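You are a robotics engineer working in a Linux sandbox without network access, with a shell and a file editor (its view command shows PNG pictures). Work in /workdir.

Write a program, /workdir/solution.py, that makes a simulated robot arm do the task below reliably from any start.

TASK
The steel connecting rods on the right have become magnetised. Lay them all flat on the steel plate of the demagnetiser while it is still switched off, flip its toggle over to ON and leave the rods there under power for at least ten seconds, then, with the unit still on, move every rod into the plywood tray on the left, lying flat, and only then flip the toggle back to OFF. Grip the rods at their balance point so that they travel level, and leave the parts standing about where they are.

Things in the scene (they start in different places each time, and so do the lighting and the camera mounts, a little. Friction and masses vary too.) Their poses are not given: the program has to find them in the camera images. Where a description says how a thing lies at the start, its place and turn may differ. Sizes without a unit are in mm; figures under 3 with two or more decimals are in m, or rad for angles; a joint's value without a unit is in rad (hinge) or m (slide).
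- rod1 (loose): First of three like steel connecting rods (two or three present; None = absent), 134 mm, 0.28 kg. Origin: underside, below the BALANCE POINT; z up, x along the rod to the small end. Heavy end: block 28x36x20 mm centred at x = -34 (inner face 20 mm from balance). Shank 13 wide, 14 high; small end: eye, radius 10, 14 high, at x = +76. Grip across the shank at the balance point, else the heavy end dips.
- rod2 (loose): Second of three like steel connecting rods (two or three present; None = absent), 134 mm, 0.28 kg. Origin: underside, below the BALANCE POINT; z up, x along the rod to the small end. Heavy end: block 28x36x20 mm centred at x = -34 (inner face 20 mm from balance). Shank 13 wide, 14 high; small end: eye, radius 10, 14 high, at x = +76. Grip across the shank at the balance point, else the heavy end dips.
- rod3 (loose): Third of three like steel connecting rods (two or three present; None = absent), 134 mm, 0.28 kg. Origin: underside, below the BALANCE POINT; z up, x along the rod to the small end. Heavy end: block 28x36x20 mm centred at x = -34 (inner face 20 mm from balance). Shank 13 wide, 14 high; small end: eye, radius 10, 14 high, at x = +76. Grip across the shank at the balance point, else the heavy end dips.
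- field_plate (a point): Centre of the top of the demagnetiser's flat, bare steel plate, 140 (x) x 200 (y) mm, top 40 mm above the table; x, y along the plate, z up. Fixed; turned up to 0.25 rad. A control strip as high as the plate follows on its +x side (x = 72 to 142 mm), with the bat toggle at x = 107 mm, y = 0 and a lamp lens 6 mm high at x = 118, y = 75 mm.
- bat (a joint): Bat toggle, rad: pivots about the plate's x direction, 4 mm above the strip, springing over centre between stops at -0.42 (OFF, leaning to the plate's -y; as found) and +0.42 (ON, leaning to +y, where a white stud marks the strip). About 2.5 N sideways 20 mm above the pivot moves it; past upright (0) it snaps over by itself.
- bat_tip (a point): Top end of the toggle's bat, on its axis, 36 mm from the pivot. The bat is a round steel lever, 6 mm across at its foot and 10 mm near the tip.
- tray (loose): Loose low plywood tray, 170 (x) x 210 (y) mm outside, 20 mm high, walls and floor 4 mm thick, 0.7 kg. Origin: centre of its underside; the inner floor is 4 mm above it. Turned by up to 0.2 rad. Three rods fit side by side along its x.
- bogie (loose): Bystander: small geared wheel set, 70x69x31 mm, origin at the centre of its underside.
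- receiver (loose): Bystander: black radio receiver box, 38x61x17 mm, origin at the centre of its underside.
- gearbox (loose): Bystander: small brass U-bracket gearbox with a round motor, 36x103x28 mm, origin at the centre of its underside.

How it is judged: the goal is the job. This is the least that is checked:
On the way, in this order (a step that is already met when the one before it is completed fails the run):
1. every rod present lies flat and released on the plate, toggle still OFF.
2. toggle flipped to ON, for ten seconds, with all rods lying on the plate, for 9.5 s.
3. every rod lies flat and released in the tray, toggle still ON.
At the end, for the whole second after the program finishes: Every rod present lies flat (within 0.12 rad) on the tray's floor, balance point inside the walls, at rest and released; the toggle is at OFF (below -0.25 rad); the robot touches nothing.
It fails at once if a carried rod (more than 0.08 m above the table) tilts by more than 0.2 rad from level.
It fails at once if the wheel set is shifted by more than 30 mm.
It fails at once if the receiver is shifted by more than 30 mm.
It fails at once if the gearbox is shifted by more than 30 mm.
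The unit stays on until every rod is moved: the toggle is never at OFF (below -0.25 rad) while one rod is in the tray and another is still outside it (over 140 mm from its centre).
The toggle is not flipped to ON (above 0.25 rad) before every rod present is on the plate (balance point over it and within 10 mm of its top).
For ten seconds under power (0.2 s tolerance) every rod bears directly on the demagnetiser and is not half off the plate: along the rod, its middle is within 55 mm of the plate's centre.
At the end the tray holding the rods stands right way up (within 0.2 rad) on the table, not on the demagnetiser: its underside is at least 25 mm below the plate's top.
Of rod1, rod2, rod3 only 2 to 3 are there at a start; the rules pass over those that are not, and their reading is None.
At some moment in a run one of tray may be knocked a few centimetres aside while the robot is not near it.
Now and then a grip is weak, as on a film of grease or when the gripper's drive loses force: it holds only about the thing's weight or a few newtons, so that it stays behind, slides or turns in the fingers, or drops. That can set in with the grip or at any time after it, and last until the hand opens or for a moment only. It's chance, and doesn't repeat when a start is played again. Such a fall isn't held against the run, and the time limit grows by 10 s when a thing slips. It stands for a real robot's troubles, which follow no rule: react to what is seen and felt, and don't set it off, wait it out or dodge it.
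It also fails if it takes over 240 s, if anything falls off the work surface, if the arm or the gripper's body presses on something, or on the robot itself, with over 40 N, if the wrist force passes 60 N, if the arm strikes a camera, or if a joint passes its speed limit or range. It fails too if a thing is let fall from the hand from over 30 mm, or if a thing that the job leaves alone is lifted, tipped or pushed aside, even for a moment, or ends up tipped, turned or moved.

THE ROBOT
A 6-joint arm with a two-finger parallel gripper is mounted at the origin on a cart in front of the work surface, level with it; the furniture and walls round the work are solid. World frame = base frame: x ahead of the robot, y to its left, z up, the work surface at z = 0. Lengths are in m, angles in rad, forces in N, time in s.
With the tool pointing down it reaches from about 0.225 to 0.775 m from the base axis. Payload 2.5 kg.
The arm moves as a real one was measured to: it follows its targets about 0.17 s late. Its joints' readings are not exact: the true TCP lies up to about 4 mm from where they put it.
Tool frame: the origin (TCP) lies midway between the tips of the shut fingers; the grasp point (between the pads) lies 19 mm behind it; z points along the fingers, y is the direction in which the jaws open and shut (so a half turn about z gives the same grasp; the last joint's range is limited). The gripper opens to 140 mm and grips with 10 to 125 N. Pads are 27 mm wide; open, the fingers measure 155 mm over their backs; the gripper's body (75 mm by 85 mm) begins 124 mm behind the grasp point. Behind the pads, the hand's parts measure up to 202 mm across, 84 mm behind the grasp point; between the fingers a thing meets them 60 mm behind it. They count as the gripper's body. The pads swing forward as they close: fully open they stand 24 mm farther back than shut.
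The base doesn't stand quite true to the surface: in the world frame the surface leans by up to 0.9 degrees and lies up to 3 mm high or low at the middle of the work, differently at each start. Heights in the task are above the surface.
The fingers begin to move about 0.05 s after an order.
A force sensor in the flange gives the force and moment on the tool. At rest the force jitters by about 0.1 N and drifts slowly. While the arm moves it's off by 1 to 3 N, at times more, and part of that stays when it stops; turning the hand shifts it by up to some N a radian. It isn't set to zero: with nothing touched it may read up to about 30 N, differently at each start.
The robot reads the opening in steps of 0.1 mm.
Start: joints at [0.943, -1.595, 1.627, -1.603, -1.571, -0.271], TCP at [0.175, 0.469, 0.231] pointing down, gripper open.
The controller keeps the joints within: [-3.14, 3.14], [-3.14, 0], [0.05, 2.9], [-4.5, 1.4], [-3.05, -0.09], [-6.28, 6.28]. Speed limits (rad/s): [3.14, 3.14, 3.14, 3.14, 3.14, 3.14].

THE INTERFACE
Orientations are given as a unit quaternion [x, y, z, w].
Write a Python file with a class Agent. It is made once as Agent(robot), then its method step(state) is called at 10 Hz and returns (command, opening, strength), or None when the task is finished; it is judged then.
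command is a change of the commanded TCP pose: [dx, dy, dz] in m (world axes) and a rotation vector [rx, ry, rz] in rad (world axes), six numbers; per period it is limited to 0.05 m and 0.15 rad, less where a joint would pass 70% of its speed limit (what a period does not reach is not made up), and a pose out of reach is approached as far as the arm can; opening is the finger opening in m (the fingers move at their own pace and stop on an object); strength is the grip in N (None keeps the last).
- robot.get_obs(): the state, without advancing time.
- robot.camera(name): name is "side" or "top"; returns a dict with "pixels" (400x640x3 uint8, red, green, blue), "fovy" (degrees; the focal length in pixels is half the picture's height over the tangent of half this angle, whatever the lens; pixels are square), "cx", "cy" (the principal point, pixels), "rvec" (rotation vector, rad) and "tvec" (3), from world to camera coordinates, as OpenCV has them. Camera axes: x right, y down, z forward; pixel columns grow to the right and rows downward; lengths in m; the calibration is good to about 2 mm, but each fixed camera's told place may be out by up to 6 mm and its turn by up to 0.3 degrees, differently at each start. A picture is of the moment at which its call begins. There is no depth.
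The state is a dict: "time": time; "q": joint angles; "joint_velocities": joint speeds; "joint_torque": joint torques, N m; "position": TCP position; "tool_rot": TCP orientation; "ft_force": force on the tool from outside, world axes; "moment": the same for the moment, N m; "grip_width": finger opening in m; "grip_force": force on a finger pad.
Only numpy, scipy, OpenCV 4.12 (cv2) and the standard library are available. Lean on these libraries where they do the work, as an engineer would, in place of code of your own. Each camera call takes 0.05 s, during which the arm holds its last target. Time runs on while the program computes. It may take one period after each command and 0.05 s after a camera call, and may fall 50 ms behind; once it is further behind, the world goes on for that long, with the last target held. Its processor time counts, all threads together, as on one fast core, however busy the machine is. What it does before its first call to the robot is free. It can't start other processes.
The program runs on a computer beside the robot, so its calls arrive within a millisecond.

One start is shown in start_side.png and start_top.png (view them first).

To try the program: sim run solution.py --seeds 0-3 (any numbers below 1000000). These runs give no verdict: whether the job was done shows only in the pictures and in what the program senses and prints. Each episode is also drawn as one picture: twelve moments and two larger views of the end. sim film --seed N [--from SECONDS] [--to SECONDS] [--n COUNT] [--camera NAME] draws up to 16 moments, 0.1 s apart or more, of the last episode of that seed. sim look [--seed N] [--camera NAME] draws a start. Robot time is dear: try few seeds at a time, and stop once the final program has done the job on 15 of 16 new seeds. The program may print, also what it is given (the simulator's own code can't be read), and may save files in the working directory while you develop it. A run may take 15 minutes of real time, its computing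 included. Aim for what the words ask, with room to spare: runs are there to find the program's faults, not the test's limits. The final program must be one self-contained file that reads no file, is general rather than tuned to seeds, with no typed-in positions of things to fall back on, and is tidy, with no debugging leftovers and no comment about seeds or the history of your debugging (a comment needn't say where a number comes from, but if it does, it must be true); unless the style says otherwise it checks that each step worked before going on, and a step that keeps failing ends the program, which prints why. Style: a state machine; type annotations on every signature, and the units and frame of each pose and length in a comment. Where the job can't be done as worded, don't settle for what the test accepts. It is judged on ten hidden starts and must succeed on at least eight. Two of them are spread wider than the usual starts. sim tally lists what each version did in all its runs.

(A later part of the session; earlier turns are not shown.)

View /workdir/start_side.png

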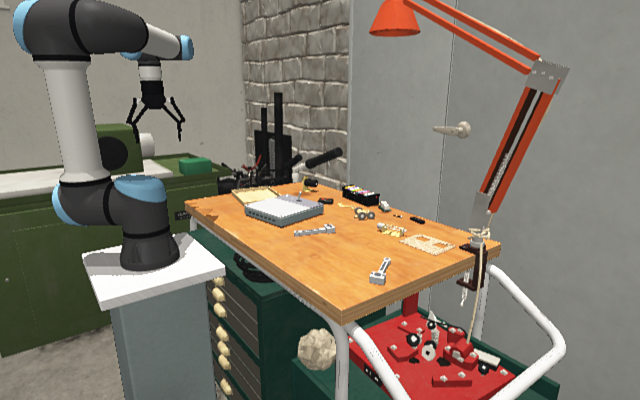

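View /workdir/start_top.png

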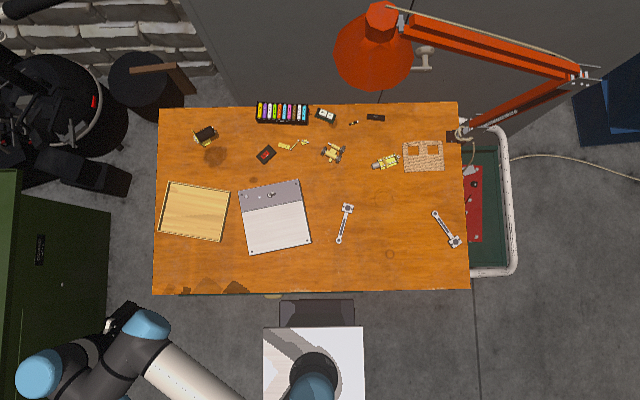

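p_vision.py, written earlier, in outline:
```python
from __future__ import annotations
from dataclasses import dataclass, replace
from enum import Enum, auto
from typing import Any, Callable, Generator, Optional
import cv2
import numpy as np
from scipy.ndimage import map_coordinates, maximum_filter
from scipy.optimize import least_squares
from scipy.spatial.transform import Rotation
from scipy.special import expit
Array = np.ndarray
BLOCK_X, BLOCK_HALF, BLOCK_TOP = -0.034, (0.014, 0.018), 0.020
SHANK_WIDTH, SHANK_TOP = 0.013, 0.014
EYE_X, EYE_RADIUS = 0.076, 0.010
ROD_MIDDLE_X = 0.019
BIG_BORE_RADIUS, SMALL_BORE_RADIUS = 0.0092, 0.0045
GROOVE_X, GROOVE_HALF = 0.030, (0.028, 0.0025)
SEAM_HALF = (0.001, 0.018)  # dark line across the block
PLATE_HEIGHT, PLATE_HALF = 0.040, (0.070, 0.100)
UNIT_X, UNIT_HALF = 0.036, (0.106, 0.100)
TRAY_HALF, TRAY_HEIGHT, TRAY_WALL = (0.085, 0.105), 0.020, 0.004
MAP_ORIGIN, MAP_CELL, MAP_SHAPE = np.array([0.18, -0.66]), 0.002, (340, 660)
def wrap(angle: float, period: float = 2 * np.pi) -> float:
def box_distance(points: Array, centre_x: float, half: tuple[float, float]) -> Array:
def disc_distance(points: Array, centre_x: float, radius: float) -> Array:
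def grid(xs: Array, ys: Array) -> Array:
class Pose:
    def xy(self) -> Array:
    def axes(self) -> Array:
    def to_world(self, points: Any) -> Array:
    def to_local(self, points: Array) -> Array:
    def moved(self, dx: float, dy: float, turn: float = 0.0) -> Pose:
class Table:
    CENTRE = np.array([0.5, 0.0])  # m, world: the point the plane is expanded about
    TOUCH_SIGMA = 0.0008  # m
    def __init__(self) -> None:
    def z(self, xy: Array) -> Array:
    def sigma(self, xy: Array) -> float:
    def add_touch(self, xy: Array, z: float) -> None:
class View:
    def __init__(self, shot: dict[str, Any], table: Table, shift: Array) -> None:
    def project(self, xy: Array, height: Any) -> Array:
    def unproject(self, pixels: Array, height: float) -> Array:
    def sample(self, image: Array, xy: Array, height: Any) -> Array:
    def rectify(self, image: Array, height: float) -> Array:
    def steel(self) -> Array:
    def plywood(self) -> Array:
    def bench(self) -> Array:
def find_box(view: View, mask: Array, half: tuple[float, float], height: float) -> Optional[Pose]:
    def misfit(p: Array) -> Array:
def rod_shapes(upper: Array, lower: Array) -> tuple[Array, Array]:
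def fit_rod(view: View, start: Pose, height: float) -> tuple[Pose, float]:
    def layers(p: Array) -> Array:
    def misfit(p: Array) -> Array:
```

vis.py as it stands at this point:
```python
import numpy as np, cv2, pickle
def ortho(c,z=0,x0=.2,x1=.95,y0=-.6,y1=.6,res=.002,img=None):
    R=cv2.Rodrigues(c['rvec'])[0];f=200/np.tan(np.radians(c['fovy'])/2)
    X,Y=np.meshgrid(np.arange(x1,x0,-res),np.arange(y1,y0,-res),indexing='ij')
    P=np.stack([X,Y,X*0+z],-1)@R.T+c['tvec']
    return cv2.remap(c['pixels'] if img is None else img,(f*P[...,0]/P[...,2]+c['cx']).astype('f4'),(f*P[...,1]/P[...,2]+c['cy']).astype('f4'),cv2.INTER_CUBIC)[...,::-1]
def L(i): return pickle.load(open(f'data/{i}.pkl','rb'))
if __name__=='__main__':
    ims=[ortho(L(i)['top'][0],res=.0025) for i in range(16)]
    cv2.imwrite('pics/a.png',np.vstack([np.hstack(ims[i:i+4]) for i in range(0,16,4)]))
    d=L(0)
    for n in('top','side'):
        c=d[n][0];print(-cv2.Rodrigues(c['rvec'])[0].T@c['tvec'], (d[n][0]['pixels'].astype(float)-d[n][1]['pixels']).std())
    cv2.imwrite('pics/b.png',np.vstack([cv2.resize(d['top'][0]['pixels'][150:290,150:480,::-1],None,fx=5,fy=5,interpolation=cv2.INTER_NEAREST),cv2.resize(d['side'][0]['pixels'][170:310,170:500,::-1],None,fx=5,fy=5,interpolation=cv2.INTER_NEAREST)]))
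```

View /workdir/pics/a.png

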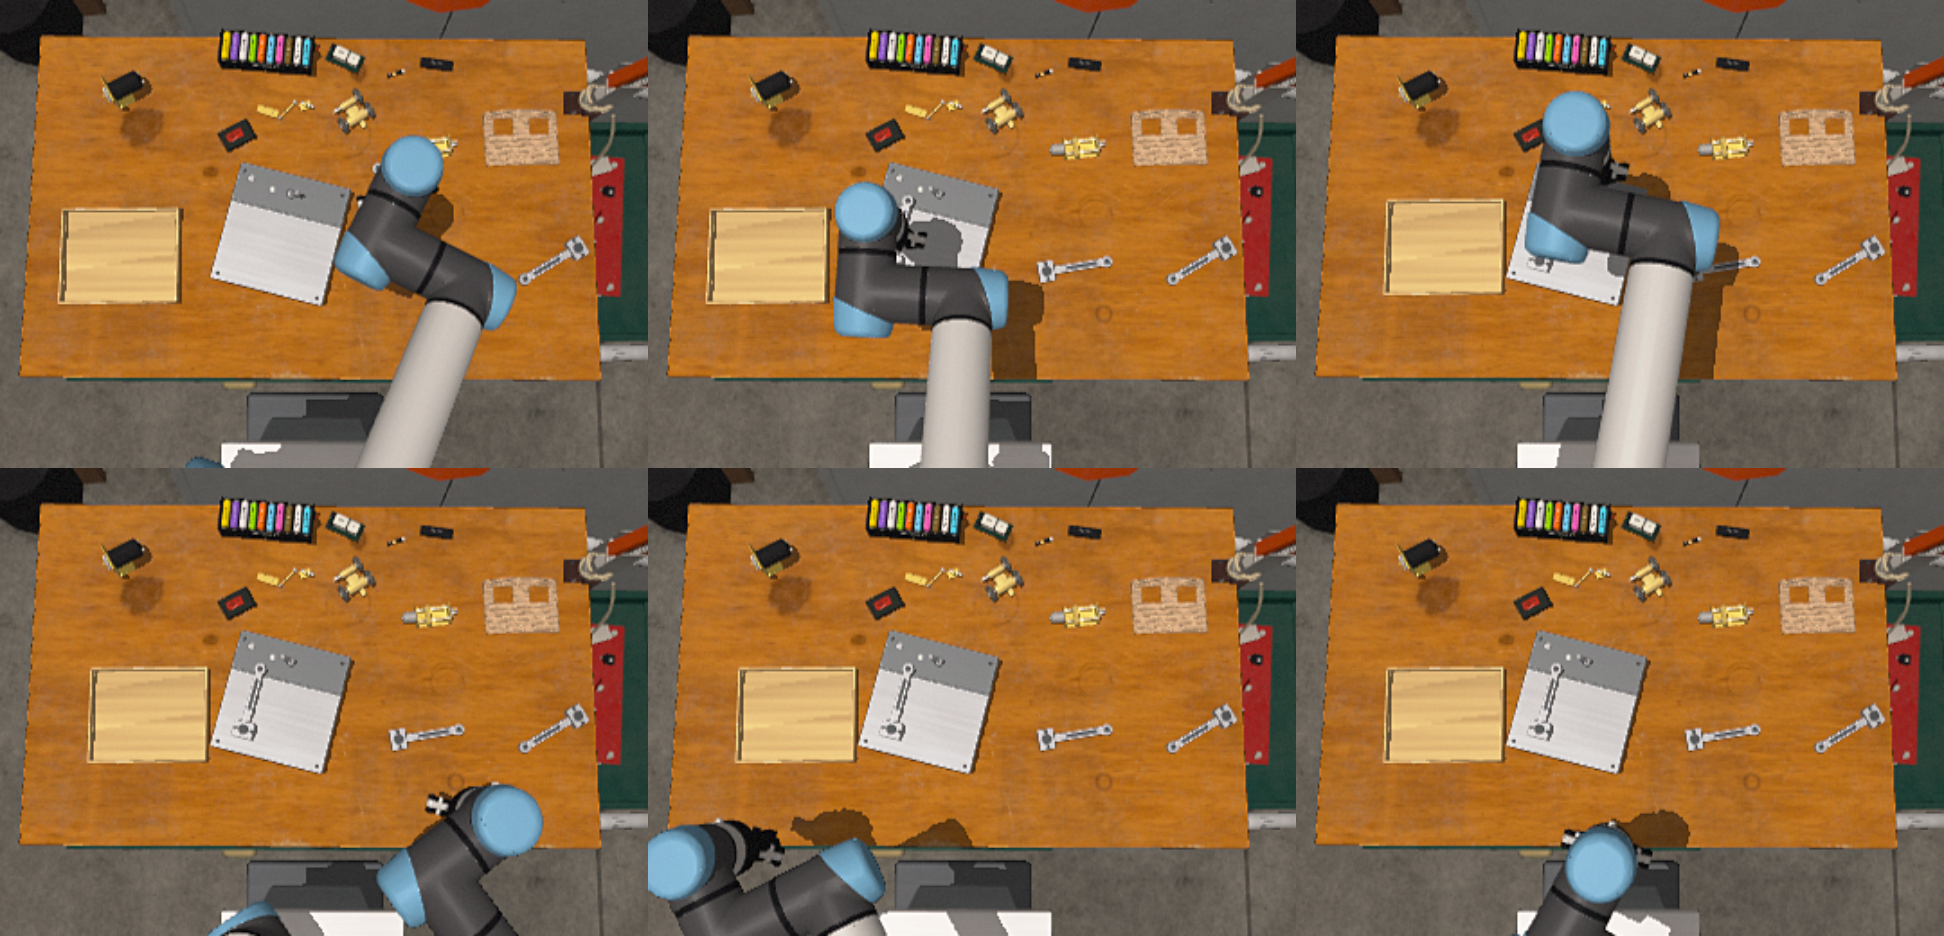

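```bash
cd /workdir; cat > t2.py <<'E'
from p_vision import *
import pickle
from vis import L
log,pics,*p=pickle.load(open('data/e1.pkl','rb'));pl=Pose(*p)
a=[];b=[]
for d in({k:L(0)[k][0] for k in('top','side')},pics['back']):
    v=View(d['top'],Table(),np.zeros(2))
    a.append(v.sample(v.rgb,pl.to_world(grid(.15-np.arange(600)*.0004,.16-np.arange(800)*.0004)),.05).astype('u1'))
    b.append(cv2.resize(d['side']['pixels'][185:245,245:345],None,fx=8,fy=8,interpolation=0))
    print([(round(s,2),fit_rod(v,p,.04)[1],pl.to_local(fit_rod(v,p,.04)[0].xy)) for s,p in rod_candidates(v,.04) if s>.35])
cv2.imwrite('pics/a.png',np.vstack([np.hstack(a),np.hstack(b)])[...,::-1])
# lamp
vs=[View(L(0)[k][0],Table(),np.zeros(2)) for k in('top','side')]
cv2.imwrite('pics/b.png',np.hstack([v.rgb for v in vs]).astype('u1')[...,::-1])
E
python3 t2.py
```

View /workdir/pics/a.png

View /workdir/pics/film_17_0.png

```text
[(np.float64(0.73), 0.8481796868746033, array([ 0.10892795, -0.17023665])), (np.float64(0.57), 0.7395169622734256, array([ 0.03284879, -0.24605333])), (np.float64(0.66), 0.7526240045915602, array([ 0.11196786, -0.48341004])), (np.float64(0.38), 0.34452077008290544, array([0.10916307, 0.01393785]))]
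[(np.float64(0.85), 0.9183604363521022, array([0.00402273, 0.05000744])), (np.float64(0.57), 0.7369529358273692, array([ 0.03285638, -0.24605042])), (np.float64(0.66), 0.7532370546879154, array([ 0.11198447, -0.48342139])), (np.float64(0.41), 0.3650073220820671, array([-0.03180748, -0.00468233])), (np.float64(0.39), 0.37723416594380155, array([0.04315129, 0.01153982])), (np.float64(0.35), 0.4150272012835177, array([-0.20134289, -0.21447201])), (np.float64(0.36), 0.3828476776057287, array([0.04586571, 0.03864301])), (np.float64(0.35), 0.2912269445758415, array([-0.28484491, -0.01607734]))]
```

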